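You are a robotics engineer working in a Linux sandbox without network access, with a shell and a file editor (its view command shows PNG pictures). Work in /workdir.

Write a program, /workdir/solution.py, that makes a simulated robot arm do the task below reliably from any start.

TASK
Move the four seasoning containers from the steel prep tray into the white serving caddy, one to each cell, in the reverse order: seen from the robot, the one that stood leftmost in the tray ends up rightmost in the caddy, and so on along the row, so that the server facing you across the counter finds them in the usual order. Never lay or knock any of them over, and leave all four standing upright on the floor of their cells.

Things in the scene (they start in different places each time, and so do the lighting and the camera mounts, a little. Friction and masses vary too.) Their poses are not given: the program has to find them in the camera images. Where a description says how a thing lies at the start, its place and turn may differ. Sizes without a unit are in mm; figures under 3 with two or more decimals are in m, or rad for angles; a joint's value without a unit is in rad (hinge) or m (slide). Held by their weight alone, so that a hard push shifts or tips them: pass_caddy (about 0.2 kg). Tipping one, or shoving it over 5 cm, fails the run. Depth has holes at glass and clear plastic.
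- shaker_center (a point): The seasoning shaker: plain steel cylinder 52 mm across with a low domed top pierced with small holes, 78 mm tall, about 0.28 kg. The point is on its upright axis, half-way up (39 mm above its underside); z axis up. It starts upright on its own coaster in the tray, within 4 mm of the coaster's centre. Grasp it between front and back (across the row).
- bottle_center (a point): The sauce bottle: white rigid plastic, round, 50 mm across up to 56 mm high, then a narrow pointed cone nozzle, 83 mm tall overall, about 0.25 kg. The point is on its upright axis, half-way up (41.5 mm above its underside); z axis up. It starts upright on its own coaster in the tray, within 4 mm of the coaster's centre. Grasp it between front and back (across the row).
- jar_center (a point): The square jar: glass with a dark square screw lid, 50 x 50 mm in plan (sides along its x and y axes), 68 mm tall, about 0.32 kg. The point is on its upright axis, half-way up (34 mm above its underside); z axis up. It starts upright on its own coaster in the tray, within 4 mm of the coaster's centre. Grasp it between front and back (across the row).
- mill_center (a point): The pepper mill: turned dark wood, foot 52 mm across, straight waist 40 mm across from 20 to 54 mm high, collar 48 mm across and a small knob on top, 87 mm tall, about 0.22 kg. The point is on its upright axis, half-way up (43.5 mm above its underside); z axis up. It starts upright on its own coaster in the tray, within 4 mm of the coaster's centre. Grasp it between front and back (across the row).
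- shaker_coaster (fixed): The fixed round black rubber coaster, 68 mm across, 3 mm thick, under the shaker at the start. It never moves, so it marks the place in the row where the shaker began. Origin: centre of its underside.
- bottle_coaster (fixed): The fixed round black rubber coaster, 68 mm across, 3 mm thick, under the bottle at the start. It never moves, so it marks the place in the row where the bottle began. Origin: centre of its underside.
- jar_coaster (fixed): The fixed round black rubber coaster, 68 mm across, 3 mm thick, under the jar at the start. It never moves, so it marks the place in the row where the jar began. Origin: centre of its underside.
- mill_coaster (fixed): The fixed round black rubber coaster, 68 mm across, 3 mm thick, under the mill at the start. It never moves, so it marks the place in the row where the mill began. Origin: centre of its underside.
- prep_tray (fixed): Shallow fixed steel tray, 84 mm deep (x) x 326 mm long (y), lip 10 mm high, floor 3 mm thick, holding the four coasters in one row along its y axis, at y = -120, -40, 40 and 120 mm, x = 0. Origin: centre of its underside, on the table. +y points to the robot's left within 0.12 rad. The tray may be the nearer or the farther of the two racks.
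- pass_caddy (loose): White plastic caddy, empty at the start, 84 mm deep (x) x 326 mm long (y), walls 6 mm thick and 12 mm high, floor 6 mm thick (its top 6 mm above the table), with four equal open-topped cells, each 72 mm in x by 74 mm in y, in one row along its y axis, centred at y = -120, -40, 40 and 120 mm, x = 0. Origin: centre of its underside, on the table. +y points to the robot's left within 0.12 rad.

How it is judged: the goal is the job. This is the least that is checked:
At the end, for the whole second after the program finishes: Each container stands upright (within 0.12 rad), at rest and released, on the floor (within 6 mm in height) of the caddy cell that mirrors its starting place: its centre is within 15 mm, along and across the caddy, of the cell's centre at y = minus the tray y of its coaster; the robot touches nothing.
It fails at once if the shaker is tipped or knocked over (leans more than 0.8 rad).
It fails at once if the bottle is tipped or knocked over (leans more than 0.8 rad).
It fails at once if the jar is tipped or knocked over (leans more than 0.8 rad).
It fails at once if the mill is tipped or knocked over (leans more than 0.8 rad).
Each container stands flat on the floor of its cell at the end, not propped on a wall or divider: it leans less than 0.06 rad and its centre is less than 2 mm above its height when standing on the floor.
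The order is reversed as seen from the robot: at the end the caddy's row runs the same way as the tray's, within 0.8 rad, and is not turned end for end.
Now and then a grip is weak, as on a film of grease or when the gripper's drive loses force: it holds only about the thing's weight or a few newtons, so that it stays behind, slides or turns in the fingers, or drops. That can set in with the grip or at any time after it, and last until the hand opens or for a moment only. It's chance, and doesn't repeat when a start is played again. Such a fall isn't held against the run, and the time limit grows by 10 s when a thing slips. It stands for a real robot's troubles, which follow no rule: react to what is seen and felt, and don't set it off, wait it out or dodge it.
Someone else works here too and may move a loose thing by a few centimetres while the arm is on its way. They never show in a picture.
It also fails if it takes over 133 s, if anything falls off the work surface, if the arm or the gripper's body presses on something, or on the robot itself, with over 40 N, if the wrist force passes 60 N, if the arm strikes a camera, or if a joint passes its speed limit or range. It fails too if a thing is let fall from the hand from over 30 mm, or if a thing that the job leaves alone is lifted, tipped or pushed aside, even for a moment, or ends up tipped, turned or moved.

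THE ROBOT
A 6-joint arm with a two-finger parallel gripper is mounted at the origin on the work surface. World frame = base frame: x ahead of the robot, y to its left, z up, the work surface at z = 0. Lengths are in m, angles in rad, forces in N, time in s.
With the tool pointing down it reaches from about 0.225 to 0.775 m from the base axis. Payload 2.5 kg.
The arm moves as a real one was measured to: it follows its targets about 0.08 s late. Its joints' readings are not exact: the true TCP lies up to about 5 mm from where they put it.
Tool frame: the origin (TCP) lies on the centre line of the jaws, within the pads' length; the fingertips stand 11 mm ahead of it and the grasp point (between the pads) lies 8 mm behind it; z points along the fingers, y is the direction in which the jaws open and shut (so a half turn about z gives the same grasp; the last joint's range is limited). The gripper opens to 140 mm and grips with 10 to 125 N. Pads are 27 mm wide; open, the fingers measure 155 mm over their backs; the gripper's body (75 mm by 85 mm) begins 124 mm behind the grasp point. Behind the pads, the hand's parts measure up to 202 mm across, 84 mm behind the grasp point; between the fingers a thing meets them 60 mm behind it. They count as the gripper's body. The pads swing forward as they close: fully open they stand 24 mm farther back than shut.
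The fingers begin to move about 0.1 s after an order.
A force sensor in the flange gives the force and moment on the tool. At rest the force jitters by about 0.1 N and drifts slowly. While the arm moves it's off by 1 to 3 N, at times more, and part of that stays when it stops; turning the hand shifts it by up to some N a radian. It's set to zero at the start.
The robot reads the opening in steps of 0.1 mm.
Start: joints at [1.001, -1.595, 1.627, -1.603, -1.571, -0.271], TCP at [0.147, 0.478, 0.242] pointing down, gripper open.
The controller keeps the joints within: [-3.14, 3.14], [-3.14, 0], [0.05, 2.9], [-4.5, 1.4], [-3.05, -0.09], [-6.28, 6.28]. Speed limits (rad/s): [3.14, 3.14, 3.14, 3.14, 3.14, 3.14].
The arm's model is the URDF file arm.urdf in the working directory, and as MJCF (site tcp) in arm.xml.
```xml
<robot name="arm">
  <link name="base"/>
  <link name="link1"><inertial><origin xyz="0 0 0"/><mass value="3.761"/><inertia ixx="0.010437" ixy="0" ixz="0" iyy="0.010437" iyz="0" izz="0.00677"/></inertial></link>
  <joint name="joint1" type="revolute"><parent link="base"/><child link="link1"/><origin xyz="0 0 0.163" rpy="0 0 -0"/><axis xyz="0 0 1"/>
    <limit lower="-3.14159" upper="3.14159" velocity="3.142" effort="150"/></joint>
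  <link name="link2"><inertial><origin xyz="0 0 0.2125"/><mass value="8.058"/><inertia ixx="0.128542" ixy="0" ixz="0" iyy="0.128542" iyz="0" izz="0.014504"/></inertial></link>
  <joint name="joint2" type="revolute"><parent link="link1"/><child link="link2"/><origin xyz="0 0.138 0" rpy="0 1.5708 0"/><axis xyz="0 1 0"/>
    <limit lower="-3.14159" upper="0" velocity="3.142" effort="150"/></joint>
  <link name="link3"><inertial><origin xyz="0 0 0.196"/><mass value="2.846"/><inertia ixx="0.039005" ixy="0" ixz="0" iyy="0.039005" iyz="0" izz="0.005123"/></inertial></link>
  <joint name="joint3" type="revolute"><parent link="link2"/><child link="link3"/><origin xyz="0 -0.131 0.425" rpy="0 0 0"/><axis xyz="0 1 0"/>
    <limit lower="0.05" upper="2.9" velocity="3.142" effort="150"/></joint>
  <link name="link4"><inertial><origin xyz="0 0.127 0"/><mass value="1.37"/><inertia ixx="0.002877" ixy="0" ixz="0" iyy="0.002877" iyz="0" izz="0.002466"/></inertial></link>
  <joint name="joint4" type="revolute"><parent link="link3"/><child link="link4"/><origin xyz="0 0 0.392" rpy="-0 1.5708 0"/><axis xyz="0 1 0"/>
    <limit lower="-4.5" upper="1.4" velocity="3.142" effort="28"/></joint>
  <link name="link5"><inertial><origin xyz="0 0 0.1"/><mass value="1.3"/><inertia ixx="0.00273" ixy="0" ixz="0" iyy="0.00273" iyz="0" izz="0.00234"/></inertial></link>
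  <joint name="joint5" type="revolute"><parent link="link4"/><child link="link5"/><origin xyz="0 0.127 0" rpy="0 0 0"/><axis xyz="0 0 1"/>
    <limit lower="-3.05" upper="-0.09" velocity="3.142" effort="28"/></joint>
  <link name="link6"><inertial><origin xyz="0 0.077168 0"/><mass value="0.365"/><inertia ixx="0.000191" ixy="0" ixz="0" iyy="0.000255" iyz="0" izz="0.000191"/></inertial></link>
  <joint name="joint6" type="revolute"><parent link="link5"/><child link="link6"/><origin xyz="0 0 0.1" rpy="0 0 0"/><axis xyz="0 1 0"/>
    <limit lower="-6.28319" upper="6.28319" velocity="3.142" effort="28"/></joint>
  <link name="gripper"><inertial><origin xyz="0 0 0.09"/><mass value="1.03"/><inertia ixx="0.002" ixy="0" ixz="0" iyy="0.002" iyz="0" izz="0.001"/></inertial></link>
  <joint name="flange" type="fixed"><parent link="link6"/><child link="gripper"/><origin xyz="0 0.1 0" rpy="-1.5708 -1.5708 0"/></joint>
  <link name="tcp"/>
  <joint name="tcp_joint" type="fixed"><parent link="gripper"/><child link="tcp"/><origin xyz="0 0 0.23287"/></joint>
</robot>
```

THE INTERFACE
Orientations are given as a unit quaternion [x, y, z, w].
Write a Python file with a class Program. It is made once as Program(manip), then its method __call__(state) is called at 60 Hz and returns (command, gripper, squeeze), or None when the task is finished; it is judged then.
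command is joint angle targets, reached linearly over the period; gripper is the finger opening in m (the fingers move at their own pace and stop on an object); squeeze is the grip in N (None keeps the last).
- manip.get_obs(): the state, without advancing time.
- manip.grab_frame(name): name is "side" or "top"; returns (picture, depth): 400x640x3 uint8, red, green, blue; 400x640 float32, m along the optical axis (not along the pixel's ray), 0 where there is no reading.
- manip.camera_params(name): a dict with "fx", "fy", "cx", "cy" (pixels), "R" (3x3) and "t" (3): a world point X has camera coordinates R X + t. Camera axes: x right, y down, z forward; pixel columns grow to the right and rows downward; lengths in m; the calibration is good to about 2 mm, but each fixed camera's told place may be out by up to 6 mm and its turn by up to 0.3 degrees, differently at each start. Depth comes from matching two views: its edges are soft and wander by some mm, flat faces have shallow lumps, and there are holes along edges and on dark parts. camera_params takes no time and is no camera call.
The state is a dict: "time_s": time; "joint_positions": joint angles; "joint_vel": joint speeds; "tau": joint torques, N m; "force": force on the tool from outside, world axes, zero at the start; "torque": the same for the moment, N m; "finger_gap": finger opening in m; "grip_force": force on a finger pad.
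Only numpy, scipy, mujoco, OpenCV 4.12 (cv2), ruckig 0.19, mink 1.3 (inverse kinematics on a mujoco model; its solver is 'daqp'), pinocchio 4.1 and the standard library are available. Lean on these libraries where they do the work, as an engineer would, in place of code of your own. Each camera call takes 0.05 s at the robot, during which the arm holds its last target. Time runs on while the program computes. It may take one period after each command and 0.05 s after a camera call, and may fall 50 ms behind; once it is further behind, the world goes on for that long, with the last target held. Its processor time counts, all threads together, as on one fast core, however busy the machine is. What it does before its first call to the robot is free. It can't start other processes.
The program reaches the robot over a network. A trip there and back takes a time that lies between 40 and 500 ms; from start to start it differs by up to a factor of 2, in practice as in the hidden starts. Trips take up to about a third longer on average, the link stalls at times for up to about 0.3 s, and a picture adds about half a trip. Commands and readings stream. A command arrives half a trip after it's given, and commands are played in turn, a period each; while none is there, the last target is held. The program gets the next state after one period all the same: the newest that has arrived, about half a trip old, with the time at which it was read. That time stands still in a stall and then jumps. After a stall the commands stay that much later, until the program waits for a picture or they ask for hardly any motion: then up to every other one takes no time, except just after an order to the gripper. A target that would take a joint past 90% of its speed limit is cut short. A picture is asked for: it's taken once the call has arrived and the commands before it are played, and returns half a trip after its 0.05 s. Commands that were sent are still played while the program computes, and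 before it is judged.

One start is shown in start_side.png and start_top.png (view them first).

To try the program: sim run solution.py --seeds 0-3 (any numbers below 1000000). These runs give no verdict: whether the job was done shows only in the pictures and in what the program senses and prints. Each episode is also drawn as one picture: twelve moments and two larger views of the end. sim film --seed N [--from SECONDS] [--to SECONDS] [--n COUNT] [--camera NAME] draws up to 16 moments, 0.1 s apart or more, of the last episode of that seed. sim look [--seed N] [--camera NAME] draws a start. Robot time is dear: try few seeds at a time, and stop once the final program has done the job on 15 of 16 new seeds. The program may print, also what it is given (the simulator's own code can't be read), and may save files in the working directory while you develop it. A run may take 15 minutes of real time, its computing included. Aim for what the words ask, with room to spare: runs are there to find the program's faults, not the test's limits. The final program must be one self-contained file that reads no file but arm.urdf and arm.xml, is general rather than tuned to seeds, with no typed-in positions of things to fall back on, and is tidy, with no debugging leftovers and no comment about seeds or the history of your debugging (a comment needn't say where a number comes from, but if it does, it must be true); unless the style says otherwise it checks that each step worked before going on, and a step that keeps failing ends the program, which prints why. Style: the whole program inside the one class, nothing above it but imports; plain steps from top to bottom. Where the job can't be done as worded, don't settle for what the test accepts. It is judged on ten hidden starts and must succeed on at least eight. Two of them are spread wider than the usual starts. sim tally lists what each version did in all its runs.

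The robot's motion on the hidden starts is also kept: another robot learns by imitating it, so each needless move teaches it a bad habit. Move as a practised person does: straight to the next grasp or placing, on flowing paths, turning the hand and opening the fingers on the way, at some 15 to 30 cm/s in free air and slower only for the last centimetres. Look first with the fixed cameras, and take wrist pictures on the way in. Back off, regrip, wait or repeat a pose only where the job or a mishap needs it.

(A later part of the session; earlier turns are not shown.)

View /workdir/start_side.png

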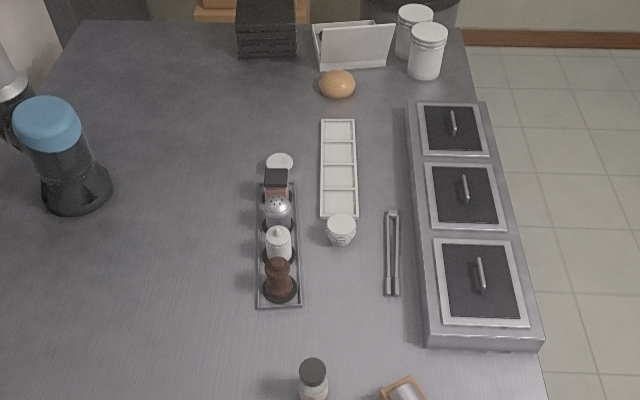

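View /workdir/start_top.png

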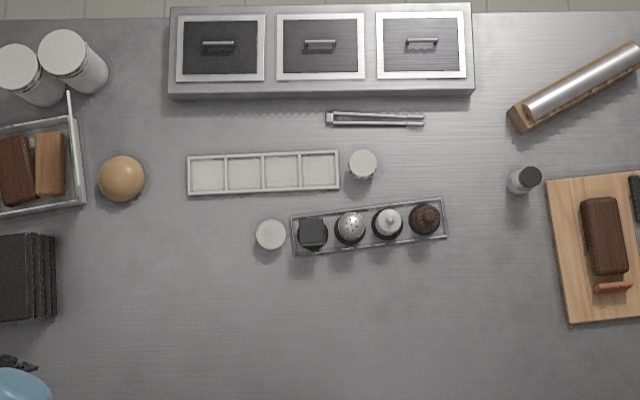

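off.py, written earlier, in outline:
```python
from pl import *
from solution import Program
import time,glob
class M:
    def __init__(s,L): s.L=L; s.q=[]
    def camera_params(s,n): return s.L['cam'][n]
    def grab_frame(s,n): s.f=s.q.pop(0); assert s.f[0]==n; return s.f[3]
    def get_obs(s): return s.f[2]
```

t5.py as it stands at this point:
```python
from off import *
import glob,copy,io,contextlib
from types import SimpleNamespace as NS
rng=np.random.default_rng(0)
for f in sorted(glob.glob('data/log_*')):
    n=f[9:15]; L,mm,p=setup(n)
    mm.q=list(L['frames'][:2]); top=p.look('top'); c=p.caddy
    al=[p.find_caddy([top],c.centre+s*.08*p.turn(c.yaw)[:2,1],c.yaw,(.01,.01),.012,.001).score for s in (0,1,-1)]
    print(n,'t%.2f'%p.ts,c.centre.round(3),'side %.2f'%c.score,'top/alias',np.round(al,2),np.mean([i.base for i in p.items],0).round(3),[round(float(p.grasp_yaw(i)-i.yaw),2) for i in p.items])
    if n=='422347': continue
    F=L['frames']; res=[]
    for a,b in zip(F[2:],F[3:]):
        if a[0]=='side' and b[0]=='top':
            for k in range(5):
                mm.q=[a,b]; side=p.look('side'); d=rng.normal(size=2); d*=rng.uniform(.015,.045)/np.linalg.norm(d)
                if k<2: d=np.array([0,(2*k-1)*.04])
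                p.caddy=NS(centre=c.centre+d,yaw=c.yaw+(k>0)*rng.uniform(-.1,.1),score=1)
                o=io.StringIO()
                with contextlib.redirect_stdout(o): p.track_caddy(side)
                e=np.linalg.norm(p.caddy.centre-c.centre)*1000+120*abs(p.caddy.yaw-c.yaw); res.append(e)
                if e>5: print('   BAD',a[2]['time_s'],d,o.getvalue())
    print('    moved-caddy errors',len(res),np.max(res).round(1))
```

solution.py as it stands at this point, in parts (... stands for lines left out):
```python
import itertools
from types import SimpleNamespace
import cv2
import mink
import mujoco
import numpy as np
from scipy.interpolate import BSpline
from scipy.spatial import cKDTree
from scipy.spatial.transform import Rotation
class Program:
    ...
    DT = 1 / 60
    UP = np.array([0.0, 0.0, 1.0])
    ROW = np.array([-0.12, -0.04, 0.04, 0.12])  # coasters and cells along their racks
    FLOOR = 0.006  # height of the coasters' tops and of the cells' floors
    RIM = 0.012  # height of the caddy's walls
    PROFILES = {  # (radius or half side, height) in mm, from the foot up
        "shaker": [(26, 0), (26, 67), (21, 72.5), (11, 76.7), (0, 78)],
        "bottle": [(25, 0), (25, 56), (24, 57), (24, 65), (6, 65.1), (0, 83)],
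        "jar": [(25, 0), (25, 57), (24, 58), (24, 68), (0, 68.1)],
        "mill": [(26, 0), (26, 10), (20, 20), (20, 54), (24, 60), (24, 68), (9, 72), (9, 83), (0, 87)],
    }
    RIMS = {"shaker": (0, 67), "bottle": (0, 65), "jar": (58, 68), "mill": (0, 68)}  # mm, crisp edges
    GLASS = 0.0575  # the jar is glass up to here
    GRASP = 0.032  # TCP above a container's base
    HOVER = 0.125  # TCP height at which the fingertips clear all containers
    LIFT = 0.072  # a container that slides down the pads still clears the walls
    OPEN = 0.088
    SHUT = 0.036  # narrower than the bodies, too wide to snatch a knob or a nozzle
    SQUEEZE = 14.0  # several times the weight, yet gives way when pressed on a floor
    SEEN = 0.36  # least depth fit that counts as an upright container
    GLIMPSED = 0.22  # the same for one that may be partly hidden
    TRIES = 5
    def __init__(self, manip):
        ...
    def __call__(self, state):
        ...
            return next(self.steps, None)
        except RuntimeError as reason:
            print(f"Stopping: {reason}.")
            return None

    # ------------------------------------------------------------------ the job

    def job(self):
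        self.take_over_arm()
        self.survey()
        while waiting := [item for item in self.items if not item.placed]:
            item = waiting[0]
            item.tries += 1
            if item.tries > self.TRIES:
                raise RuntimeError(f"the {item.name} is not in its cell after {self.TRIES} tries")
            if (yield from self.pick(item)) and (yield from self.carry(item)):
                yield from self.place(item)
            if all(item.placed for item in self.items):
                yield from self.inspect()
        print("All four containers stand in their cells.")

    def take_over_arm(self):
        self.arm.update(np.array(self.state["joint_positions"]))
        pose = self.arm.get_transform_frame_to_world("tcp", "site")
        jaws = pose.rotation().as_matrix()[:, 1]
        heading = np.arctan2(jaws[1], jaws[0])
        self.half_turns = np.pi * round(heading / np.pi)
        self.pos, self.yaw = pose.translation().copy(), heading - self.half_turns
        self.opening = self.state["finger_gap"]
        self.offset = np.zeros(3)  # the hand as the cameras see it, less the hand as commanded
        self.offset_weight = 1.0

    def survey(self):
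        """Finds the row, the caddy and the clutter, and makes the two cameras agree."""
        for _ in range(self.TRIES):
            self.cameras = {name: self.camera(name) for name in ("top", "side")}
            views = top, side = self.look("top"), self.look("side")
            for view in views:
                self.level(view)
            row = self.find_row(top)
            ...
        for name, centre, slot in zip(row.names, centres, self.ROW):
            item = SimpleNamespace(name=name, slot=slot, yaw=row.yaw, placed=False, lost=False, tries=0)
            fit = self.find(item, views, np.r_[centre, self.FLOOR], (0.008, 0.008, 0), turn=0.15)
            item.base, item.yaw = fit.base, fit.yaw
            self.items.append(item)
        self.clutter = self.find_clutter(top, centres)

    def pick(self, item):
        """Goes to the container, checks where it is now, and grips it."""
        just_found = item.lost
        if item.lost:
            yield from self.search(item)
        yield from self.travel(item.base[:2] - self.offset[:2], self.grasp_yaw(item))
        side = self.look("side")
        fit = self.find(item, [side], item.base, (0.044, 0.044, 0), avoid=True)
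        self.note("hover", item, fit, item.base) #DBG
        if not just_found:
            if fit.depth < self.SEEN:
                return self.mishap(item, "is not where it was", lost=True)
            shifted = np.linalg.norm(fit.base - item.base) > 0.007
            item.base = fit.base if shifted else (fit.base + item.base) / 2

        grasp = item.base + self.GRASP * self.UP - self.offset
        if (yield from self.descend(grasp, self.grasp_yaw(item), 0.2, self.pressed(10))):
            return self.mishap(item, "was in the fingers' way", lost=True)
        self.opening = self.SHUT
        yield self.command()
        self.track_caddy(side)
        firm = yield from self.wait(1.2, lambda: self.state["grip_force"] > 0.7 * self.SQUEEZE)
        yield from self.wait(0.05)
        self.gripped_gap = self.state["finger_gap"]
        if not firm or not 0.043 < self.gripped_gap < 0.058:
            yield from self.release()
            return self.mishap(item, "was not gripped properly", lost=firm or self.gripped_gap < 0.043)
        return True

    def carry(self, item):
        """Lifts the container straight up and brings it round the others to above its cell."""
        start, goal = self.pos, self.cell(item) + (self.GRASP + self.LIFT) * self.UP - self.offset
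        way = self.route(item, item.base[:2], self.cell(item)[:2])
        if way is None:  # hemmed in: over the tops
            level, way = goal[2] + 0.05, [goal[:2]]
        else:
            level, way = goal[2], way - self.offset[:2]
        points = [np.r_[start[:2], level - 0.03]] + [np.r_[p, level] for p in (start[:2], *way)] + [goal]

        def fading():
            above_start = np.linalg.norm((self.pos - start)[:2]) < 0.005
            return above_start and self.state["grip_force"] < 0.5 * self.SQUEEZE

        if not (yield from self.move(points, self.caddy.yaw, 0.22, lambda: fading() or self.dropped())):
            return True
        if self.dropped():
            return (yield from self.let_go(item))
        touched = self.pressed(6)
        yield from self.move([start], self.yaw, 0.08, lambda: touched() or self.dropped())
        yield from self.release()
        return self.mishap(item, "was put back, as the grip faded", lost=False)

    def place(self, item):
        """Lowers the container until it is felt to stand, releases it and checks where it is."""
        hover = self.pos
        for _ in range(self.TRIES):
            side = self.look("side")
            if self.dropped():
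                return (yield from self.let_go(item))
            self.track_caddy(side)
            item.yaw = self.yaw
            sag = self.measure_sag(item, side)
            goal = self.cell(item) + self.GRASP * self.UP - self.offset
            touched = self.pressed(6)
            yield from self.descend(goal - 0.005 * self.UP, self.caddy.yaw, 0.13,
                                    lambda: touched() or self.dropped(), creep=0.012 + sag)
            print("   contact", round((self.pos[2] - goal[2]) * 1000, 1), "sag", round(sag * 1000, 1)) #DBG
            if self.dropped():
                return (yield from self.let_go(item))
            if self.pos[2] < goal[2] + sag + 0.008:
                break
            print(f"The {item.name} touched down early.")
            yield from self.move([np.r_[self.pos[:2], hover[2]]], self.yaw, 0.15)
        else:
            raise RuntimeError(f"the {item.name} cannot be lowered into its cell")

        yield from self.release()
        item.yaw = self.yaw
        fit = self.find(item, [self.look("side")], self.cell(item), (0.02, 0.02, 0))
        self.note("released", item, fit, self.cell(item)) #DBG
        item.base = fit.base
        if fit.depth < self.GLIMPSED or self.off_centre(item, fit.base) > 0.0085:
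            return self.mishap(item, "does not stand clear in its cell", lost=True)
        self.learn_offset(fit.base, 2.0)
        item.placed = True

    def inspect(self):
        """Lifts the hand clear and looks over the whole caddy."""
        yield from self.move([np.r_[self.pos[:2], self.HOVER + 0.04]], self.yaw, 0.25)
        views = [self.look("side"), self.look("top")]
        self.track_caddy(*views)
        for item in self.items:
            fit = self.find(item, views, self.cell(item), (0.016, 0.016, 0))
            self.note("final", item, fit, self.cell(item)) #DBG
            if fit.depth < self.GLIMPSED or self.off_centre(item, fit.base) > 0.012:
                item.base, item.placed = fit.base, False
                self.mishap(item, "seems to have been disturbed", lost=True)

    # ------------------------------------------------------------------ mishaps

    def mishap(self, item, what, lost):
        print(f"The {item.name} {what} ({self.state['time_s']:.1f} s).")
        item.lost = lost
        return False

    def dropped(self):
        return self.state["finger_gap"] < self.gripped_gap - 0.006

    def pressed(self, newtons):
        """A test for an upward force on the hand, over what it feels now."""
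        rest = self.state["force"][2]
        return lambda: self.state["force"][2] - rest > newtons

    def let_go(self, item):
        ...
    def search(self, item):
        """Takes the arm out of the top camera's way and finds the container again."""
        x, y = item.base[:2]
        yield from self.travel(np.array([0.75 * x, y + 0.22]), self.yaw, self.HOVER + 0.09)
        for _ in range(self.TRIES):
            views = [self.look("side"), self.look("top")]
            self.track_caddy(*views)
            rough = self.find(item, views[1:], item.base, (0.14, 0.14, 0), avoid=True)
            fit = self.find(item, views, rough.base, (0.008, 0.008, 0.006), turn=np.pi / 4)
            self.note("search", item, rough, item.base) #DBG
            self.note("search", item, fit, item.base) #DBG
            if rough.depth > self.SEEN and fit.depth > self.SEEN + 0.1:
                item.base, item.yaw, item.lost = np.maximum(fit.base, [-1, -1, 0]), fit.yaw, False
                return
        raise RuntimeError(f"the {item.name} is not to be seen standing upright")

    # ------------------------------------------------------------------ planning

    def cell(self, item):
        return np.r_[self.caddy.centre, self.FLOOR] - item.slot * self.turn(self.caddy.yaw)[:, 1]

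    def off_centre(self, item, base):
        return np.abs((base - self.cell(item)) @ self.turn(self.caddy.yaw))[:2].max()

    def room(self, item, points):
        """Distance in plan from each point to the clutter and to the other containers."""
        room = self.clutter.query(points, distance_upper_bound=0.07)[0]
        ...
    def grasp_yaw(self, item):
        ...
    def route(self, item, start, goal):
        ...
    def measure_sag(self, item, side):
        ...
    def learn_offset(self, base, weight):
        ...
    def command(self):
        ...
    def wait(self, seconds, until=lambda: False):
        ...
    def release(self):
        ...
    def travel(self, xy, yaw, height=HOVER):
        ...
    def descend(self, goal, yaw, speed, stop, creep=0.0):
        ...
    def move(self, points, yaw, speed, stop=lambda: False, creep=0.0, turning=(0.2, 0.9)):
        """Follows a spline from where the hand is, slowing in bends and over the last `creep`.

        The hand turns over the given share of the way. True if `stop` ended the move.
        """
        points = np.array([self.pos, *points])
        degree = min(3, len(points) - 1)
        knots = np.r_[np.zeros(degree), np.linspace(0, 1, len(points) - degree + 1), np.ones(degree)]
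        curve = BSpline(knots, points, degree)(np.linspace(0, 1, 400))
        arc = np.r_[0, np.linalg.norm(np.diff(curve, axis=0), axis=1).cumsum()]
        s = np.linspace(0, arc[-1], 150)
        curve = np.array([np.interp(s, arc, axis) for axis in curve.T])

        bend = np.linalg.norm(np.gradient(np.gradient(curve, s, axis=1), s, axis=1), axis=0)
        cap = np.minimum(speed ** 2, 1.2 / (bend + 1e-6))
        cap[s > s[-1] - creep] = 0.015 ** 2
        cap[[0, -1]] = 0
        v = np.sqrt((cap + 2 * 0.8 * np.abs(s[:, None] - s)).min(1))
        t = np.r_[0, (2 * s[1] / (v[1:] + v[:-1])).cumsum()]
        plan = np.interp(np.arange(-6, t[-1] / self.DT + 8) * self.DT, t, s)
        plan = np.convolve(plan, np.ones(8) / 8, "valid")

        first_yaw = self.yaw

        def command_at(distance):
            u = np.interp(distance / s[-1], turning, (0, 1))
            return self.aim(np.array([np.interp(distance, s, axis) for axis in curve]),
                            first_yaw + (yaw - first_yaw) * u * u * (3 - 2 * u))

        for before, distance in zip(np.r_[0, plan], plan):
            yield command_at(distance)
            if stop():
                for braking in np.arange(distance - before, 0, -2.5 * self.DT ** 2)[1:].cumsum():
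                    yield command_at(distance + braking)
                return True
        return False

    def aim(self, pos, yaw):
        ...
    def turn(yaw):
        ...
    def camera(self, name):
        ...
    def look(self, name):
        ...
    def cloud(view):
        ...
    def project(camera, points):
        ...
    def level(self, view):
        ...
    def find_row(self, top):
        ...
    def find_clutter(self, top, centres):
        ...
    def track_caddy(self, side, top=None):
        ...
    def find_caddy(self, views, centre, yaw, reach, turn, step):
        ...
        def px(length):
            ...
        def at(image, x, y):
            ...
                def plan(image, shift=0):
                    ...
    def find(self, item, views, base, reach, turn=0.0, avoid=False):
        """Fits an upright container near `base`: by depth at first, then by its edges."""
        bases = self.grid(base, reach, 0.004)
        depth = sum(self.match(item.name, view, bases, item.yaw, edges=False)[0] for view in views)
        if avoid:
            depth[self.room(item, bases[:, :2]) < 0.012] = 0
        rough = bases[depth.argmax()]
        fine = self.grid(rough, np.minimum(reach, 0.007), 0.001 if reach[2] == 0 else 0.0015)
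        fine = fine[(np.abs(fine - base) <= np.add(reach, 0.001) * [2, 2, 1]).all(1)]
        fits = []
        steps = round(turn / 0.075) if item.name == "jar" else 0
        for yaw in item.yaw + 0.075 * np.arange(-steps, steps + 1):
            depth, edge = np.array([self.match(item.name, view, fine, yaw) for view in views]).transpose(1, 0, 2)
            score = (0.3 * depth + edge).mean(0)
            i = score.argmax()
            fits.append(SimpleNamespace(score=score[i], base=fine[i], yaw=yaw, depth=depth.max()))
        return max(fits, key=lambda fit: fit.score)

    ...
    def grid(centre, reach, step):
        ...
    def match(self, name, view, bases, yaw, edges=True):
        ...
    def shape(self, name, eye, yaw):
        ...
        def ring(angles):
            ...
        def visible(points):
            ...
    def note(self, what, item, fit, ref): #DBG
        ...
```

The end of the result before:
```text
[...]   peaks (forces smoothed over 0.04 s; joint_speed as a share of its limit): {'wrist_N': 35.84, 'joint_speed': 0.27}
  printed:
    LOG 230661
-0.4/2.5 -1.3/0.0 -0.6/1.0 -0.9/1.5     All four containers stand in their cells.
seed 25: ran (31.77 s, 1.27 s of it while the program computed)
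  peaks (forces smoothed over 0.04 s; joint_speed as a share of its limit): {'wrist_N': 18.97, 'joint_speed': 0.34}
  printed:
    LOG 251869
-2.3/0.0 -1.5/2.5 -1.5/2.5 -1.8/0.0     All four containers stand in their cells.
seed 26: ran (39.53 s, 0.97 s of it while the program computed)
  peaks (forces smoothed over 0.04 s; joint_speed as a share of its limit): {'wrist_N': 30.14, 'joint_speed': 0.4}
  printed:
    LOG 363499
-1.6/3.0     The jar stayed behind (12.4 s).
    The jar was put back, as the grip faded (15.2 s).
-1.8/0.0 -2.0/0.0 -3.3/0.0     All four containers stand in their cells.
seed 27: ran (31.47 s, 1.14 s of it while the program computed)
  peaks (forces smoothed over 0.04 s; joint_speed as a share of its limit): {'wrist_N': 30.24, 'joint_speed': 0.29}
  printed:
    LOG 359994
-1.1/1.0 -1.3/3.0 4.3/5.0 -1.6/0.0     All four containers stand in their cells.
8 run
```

```bash
cd /workdir; python3 pl.py 546155 19.5 28; cp p.png p1.png;  python3 pl.py 363499 10.5 18; cat > ends.py <<'E'
import cv2,numpy as np,sys,glob,os
ims=[]
for s in range(int(sys.argv[1]),int(sys.argv[2])+1):
    f=max(glob.glob(f'pics/film_*_{s}.png'),key=os.path.getmtime); im=cv2.imread(f)
    a=np.hstack([im[760:1020,90:470],im[760:1090,780:1080][:,:][::1][:330]][:1]); b=cv2.resize(im[740:1125,760:1080],None,fx=1,fy=1)
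    a=cv2.resize(a,(563,385)); r=np.hstack([a,b]); cv2.putText(r,str(s),(5,25),0,.9,(0,255,255),2); ims.append(r)
cv2.imwrite('m.png',np.vstack([np.hstack(ims[i:i+2]) for i in range(0,len(ims),2)]))
E
python3 ends.py 20 27
```

View /workdir/p1.png

View /workdir/p.png

View /workdir/m.png

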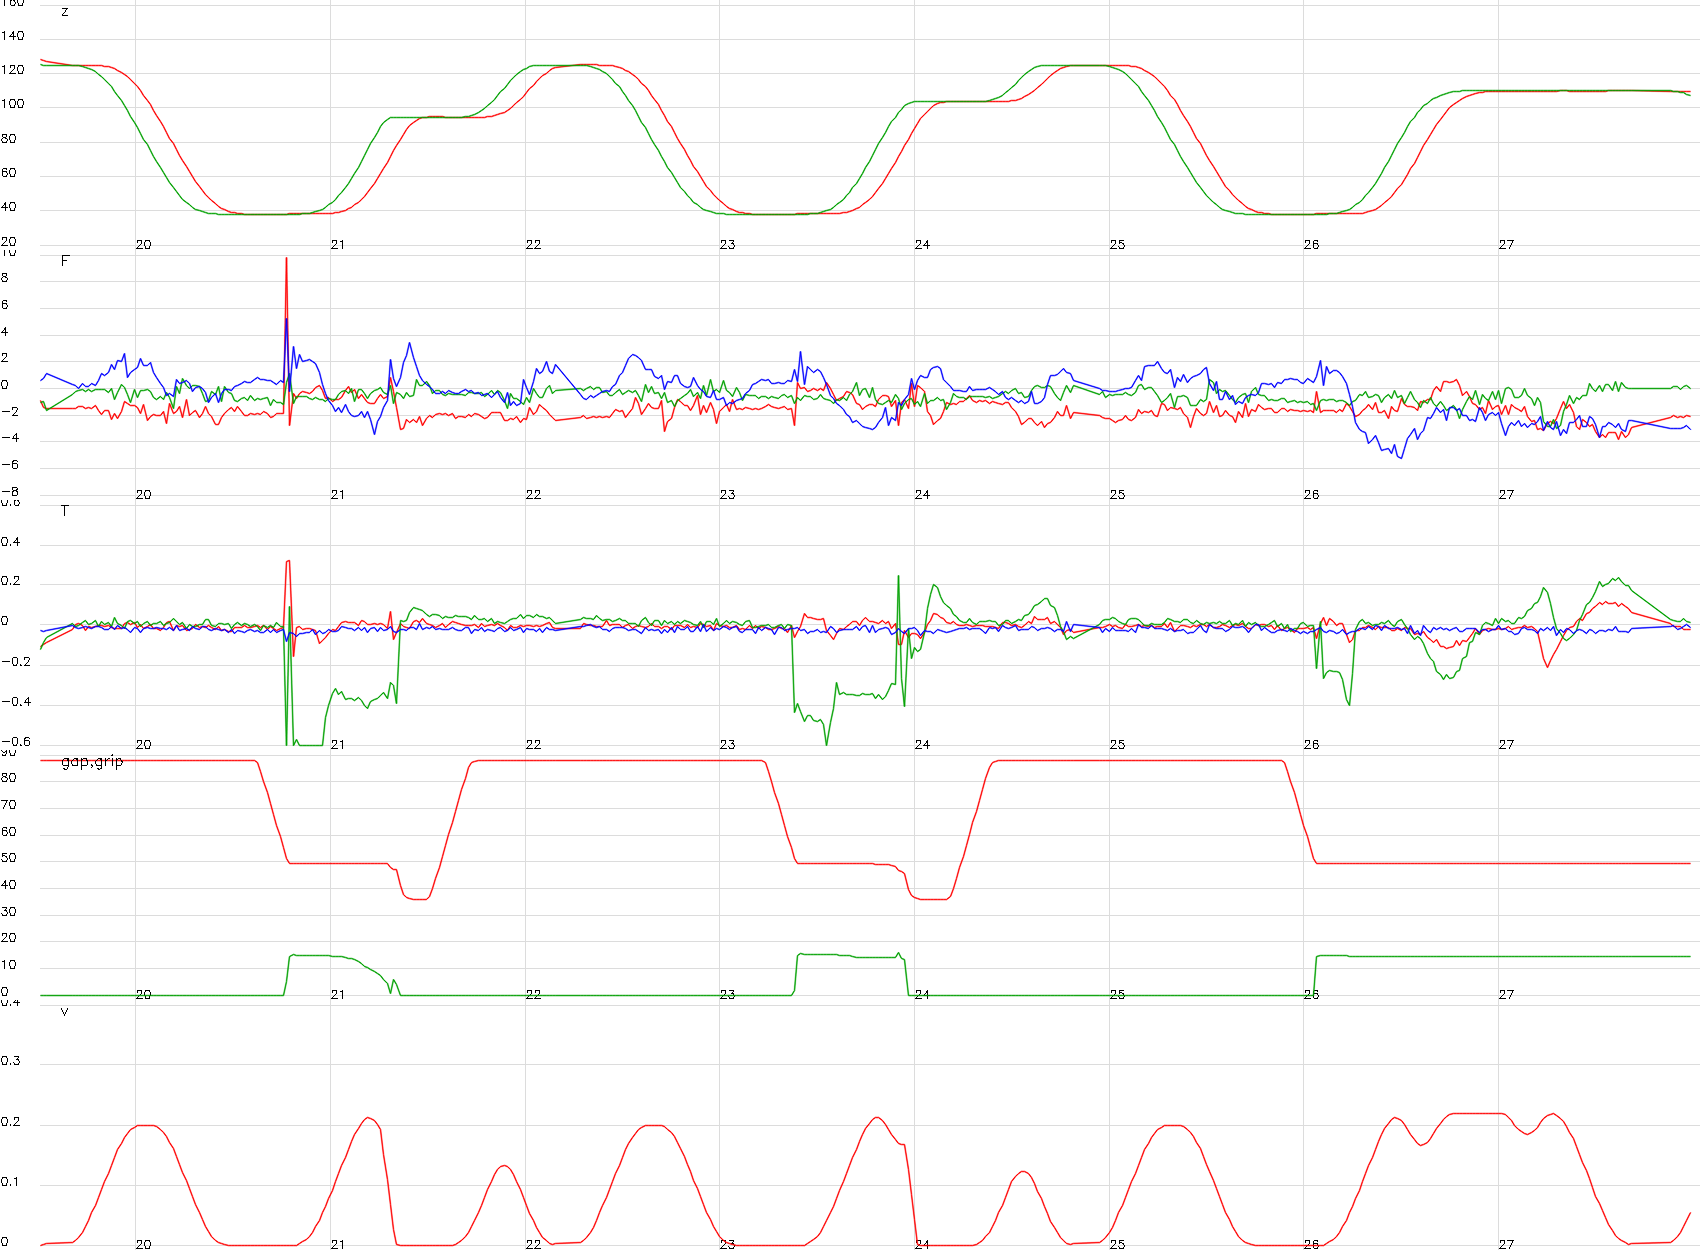

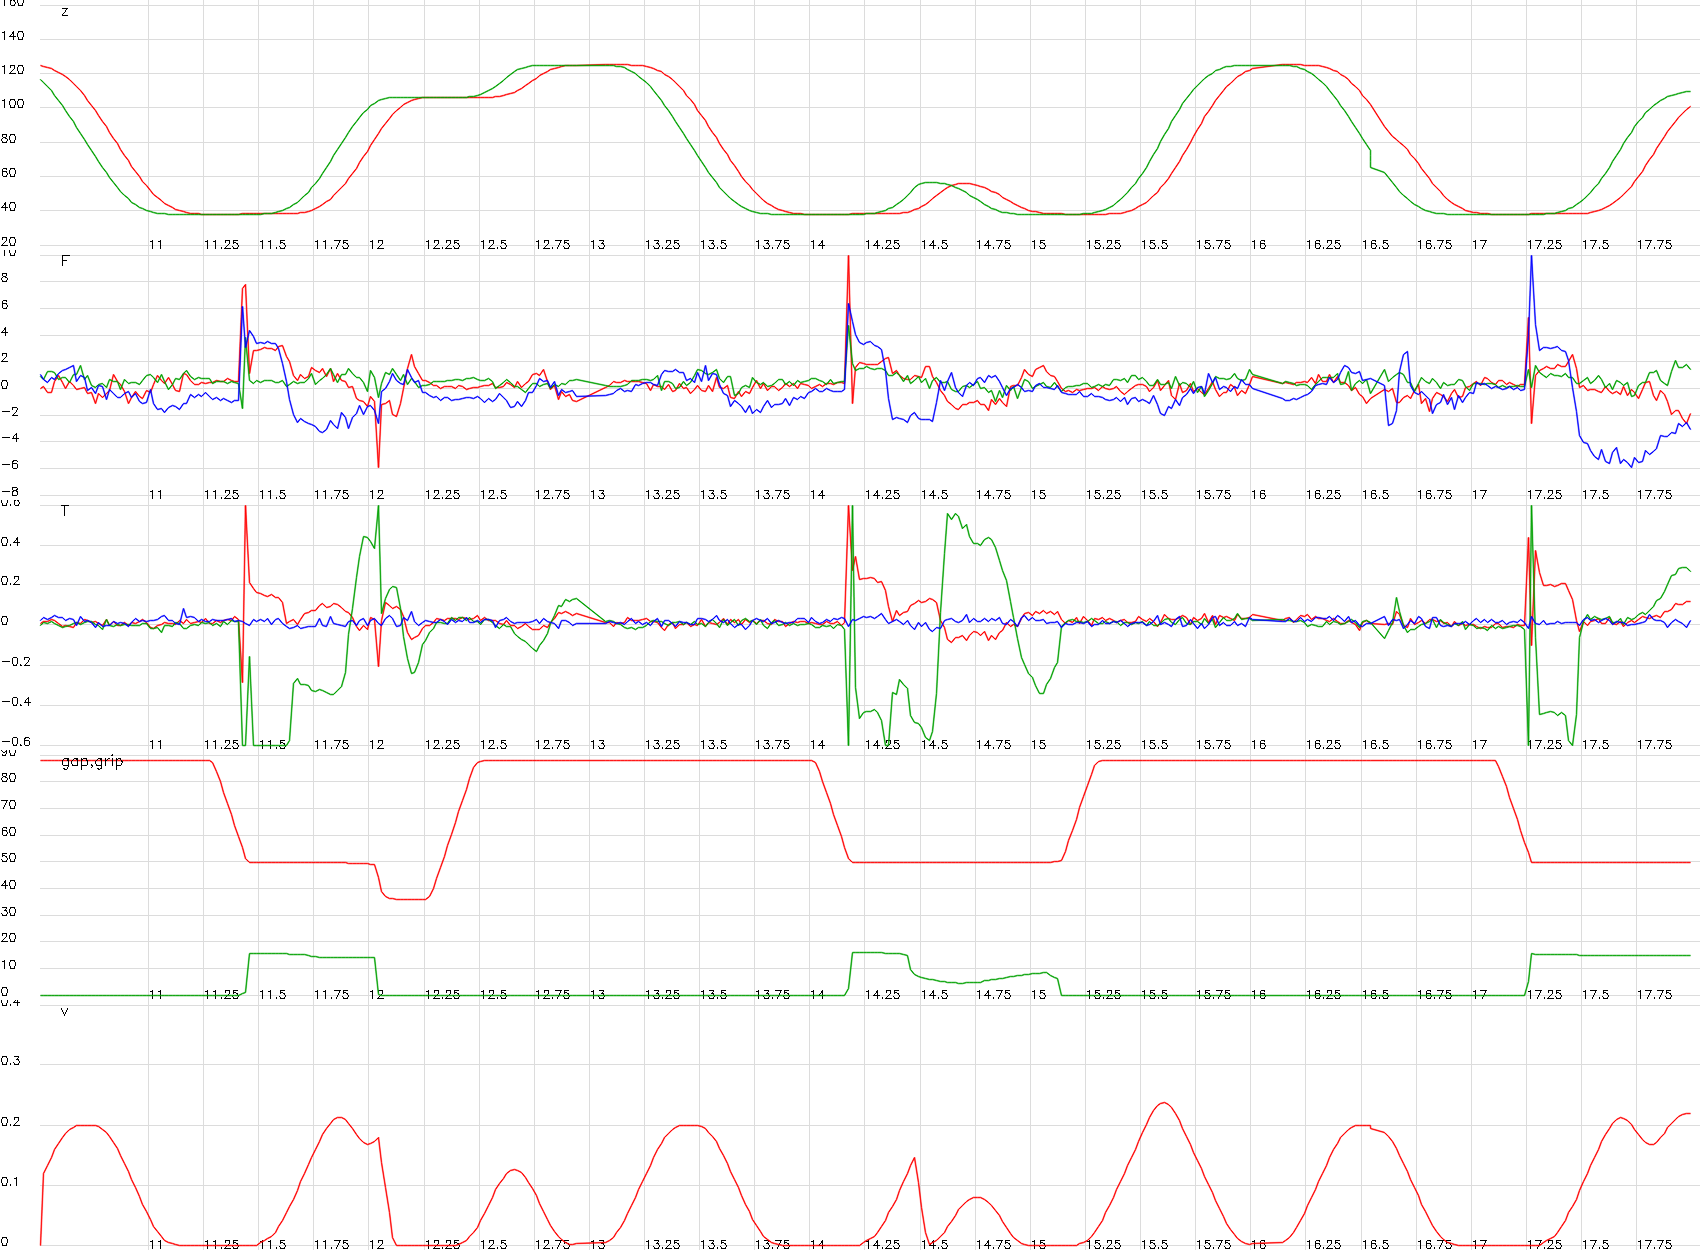

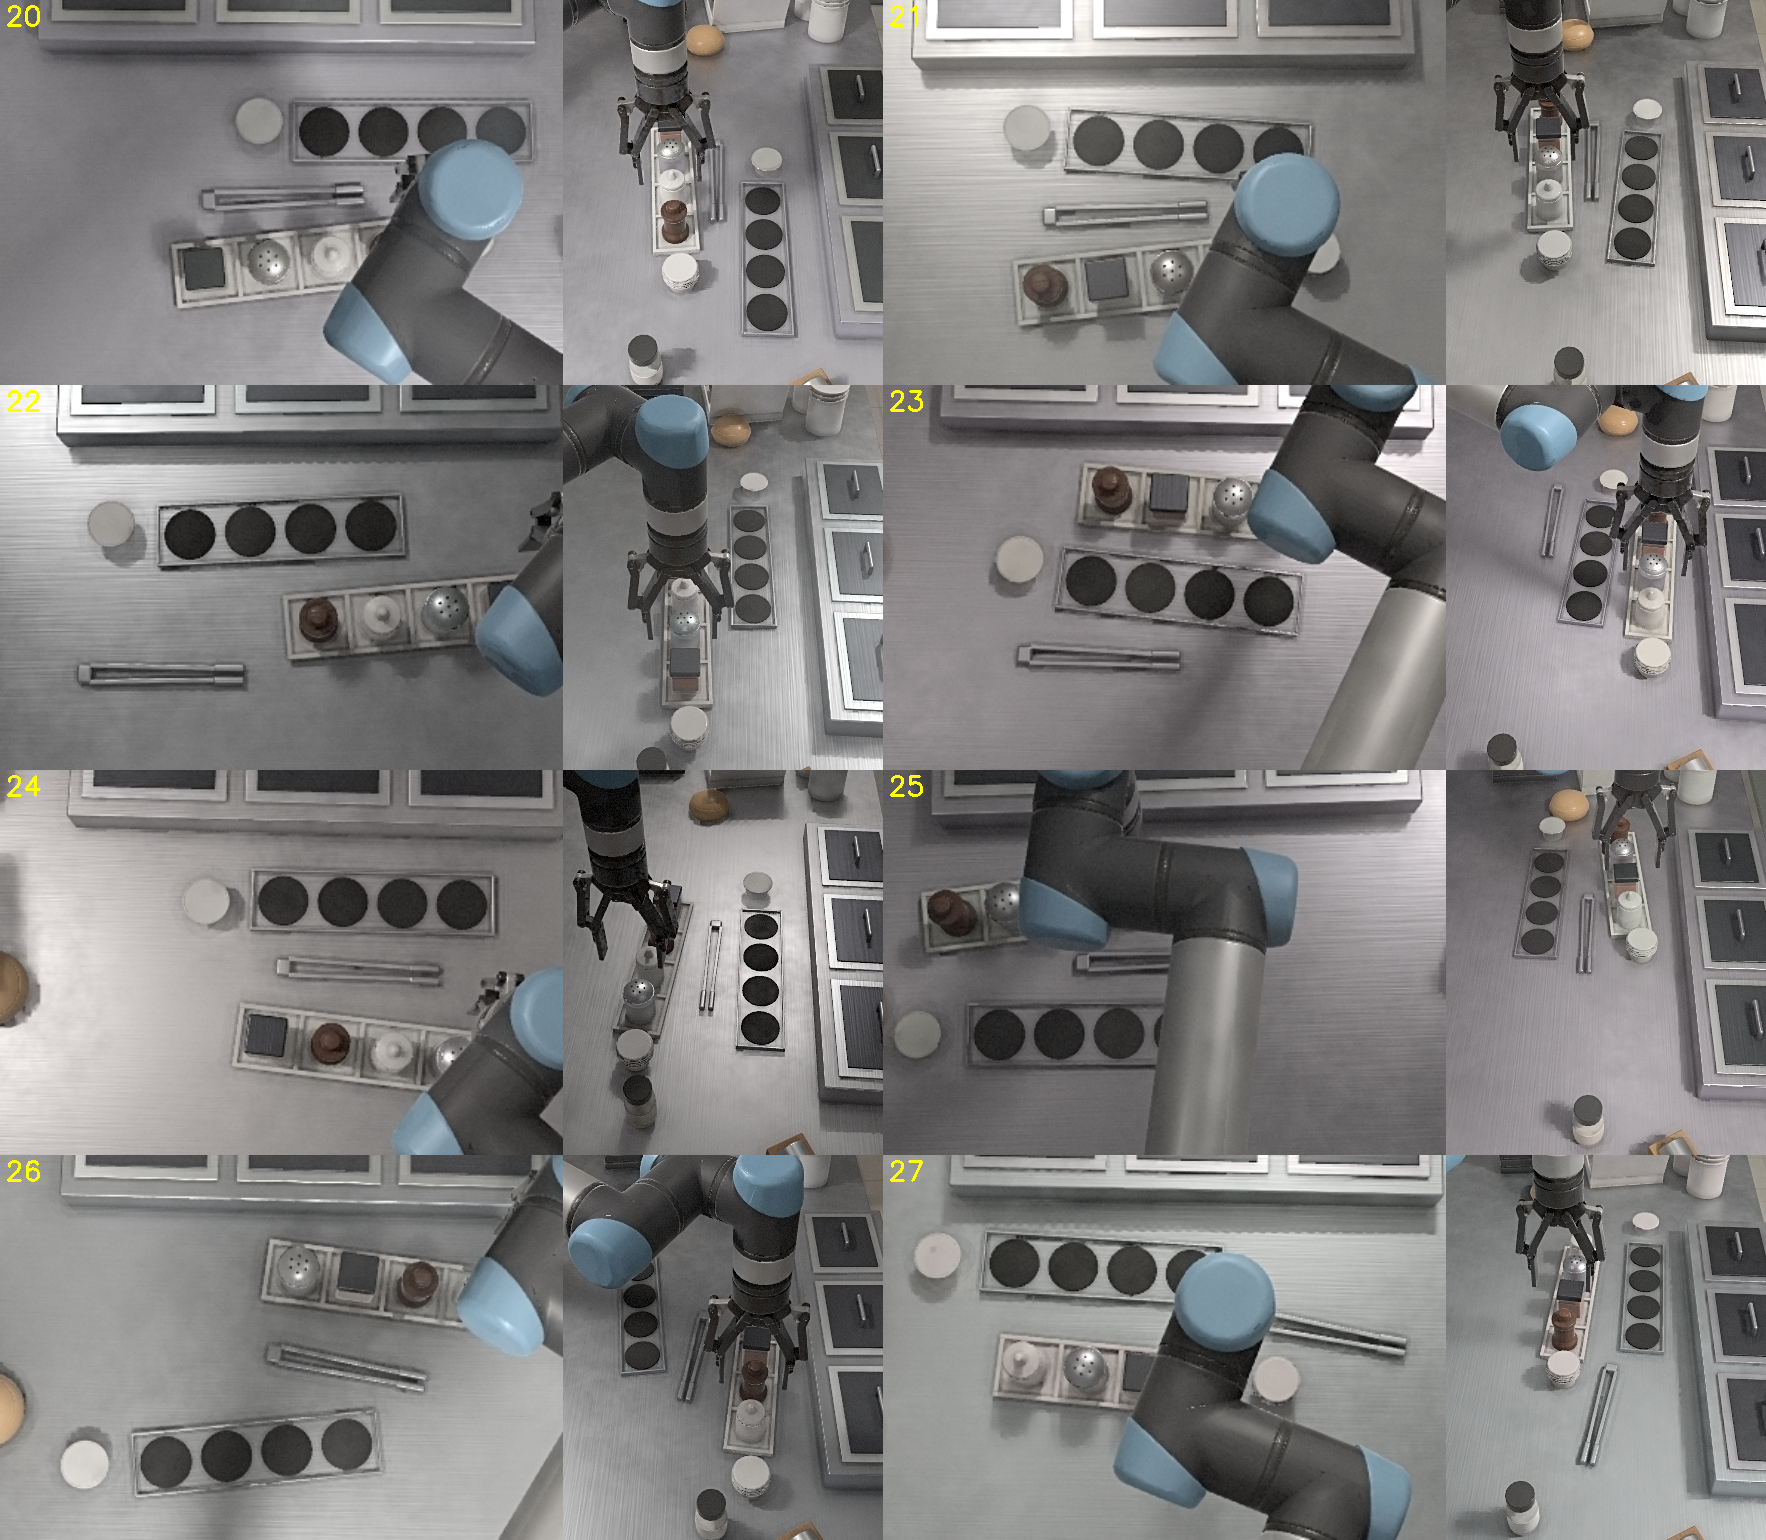

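```bash
cd /workdir; grep -h route out_20-27.txt | awk '{printf "%s ",$3}'; echo; python3 - <<'E'
s=open('solution.py').read()
def rep(a,b):
    global s
    assert s.count(a)==1,a
    s=s.replace(a,b)
a=s.index("    def job(self)"); b=s.index("    def take_over_arm")
s=s[:a]+'''    def job(self):
        self.take_over_arm()
        self.survey()
        while waiting := [item for item in self.items if not item.placed]:
            yield from self.transfer(waiting[0])
            if all(item.placed for item in self.items):
                yield from self.inspect()
        print("All four containers stand in their cells.")

    def transfer(self, item):
        """One try at a container. A step that goes wrong says so and ends the try."""
        item.tries += 1
        if item.tries > self.TRIES:
            raise RuntimeError(f"the {item.name} is not in its cell after {self.TRIES} tries")
        searched = item.lost
        if item.lost:
            yield from self.search(item)
            if item.placed:
                return
        if not self.astride(item) and not (yield from self.approach(item, searched)):
            return
        if not (yield from self.grip(item)):
            return
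        if not (yield from self.carry(item)):
            return
        yield from self.place(item)

'''+s[b:]
a=s.index("    def pick(self"); b=s.index("    def carry(")
s=s[:a]+'''    def approach(self, item, searched):
        """Goes over the container, checks where it is now, and lowers the open fingers round it."""
        yield from self.travel(item.base[:2] - self.offset[:2], self.grasp_yaw(item))
        self.last_view = self.look("side")
        fit = self.find(item, [self.last_view], item.base, (0.044, 0.044, 0), avoid=True)
        self.note("hover", item, fit, item.base) #DBG
        if fit.depth > self.SEEN:
            shifted = np.linalg.norm(fit.base - item.base) > 0.008
            item.base = fit.base if shifted and not searched else (fit.base + item.base) / 2 if not shifted else item.base
        elif not searched:
            return self.mishap(item, "is not where it was", lost=True)
        if (yield from self.descend(self.grasp_point(item), self.grasp_yaw(item), 0.2, self.pressed(10))):
            return self.mishap(item, "was in the fingers' way", lost=True)
        return True

    def grip(self, item):
        """Shuts the fingers, checks on the caddy meanwhile, and feels whether they hold."""
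        self.opening = self.SHUT
        yield self.command()
        self.track_caddy(self.last_view)
        firm = yield from self.wait(1.2, lambda: self.state["grip_force"] > 0.7 * self.SQUEEZE)
        yield from self.wait(0.05)
        missed = self.empty() or self.state["finger_gap"] > 0.058
        if missed or not firm:
            yield from self.release()
            return self.mishap(item, "was not gripped properly", lost=missed)
        return True

'''+s[b:]
rep('''        if fit.depth > self.SEEN:
            shifted = np.linalg.norm(fit.base - item.base) > 0.008
            item.base = fit.base if shifted and not searched else (fit.base + item.base) / 2 if not shifted else item.base
        elif not searched:
            return self.mishap(item, "is not where it was", lost=True)
''','''        if not searched:  # after a search it may stand where only the top camera sees it
            if fit.depth < self.SEEN:
                return self.mishap(item, "is not where it was", lost=True)
            shifted = np.linalg.norm(fit.base - item.base) > 0.007
            item.base = fit.base if shifted else (fit.base + item.base) / 2
''')
rep('''    def dropped(self):
        return self.state["finger_gap"] < self.gripped_gap - 0.006
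''','''    def empty(self):
        return self.state["finger_gap"] < self.SHUT + 0.006
''')
s=s.replace("self.dropped()","self.empty()")
rep('''        yield from self.release()
        return self.mishap(item, "was put back, as the grip faded", lost=False)
''','''        if self.empty():
            return (yield from self.let_go(item))
        yield from self.release()
        yield from self.move([start], self.yaw, 0.08)
        return self.mishap(item, "was put back, as the grip faded", lost=False)
''')
rep('''    def off_centre(''','''    def grasp_point(self, item):
        return item.base + self.GRASP * self.UP - self.offset

    def astride(self, item):
        return np.linalg.norm(self.pos - self.grasp_point(item)) < 0.001

    def off_centre(''')
rep('''                item.base, item.yaw, item.lost = np.maximum(fit.base, [-1, -1, 0]), fit.yaw, False
''','''                item.base, item.yaw, item.lost = np.r_[fit.base[:2], max(fit.base[2], 0)], fit.yaw, False
                square = item.name != "jar" or abs(np.sin(2 * (item.yaw - self.caddy.yaw))) < 0.25
                item.placed = square and self.off_centre(item, item.base) < 0.006
''')
rep("np.r_[self.pos[:2], self.HOVER + 0.04]]","np.r_[self.pos[:2], max(self.pos[2], self.HOVER + 0.04)]]")
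rep('''        s = np.linspace(0, arc[-1], 150)
''','''        if arc[-1] < 0.0005:
            return False
        s = np.linspace(0, arc[-1], 150)
''')
rep("<= np.add(reach, 0.001) * [2, 2, 1]).all(1)]","< np.add(reach, 0.004)).all(1)]")
rep("self.caddy.yaw, 0.13,","self.caddy.yaw, 0.15,")
rep('''        self.offset_weight = 1.0
''','''        self.offset_weight = 1.0  # how many sightings that estimate is worth
''')
rep('''        bend = np.linalg''','''        # Squared speed caps, joined by even acceleration, then smoothed in time.
        bend = np.linalg''')
rep('''is not in its cell after''','''is not in its cell after''')
rep("    TRIES = 5","    TRIES = 6")
open('solution.py','w').write(s)
E
cat > t6.py <<'E'
from off import *
import glob
rng=np.random.default_rng(0); E=[];Dp=[]
for f in sorted(glob.glob('data/log_*')):
    n=f[9:15]; L,mm,p=setup(n); k=0
    for fr in L['frames'][2:]:
        t=fk(fr[2]['joint_positions'])
        if fr[0]!='side' or abs(t[2]-.124)>.005 or fr[2]['finger_gap']<.07: continue
        its=[i for i in p.items if np.linalg.norm(i.base[:2]-t[:2])<.015]
        if not its: continue
        it=its[0]
        for o in p.items: o.placed=o.slot<it.slot
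        mm.q=[fr]; v=p.look('side')
        for j in range(4):
            d=rng.normal(size=3)*[1,1,0]; d*=rng.uniform(.02,.044)/np.linalg.norm(d)
            ft=p.find(it,[v],it.base+d,(.044,.044,0),avoid=True); e=np.linalg.norm(ft.base-it.base)*1000; E.append(e); Dp.append(ft.depth)
            if e>7 or ft.depth<.42: print(n,it.name,d.round(3),((ft.base-it.base)*1000).round(),ft.depth)
print(len(E),np.percentile(E,[50,95,100]),np.percentile(Dp,[0,5,50]))
E
OMP_NUM_THREADS=1 python3 t6.py; grep -h -E "released|held|final" out_20-27.txt | awk '{for(i=1;i<=NF;i++) if($i=="d") print $2,$3,$(i+1)}' | sort -k3 -n | head -8;  grep -h -E "released|final" out_20-27.txt | grep -E "[ \[-]([5-9]|1[0-9])\. "
```

```text
0.047 0.05 0.049 0.049 0.049 0.053 0.05 0.048 0.05 0.05 0.052 0.054 0.049 0.049 0.047 0.054 0.05 0.051 0.054 0.049 0.048 0.051 0.049 0.047 0.054 0.048 0.049 0.052 0.052 0.052 0.05 0.054 0.056 0.044 0.048 0.048 
332994 jar [-0.019  0.019  0.   ] [  4. -14.   0.] 0.6001631269764527
332994 jar [ 0.023 -0.035 -0.   ] [  5. -14.   0.] 0.5904059291134025
332994 jar [0.022 0.003 0.   ] [  5. -14.   0.] 0.600554023955984
332994 jar [ 0.013  0.016 -0.   ] [  6. -13.   0.] 0.5957130242328186
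340 [ 1.28500496  4.47280838 14.90047289] [0.42879928 0.48757224 0.63537269]
released jar 0.41
final jar 0.43
released jar 0.45
final jar 0.46
final jar 0.46
final shaker 0.47
final jar 0.48
held jar 0.48
     30.0 final jar [0. 5. 0.] d 0.55 s 0.67 yaw -0.08 off -0.8
```

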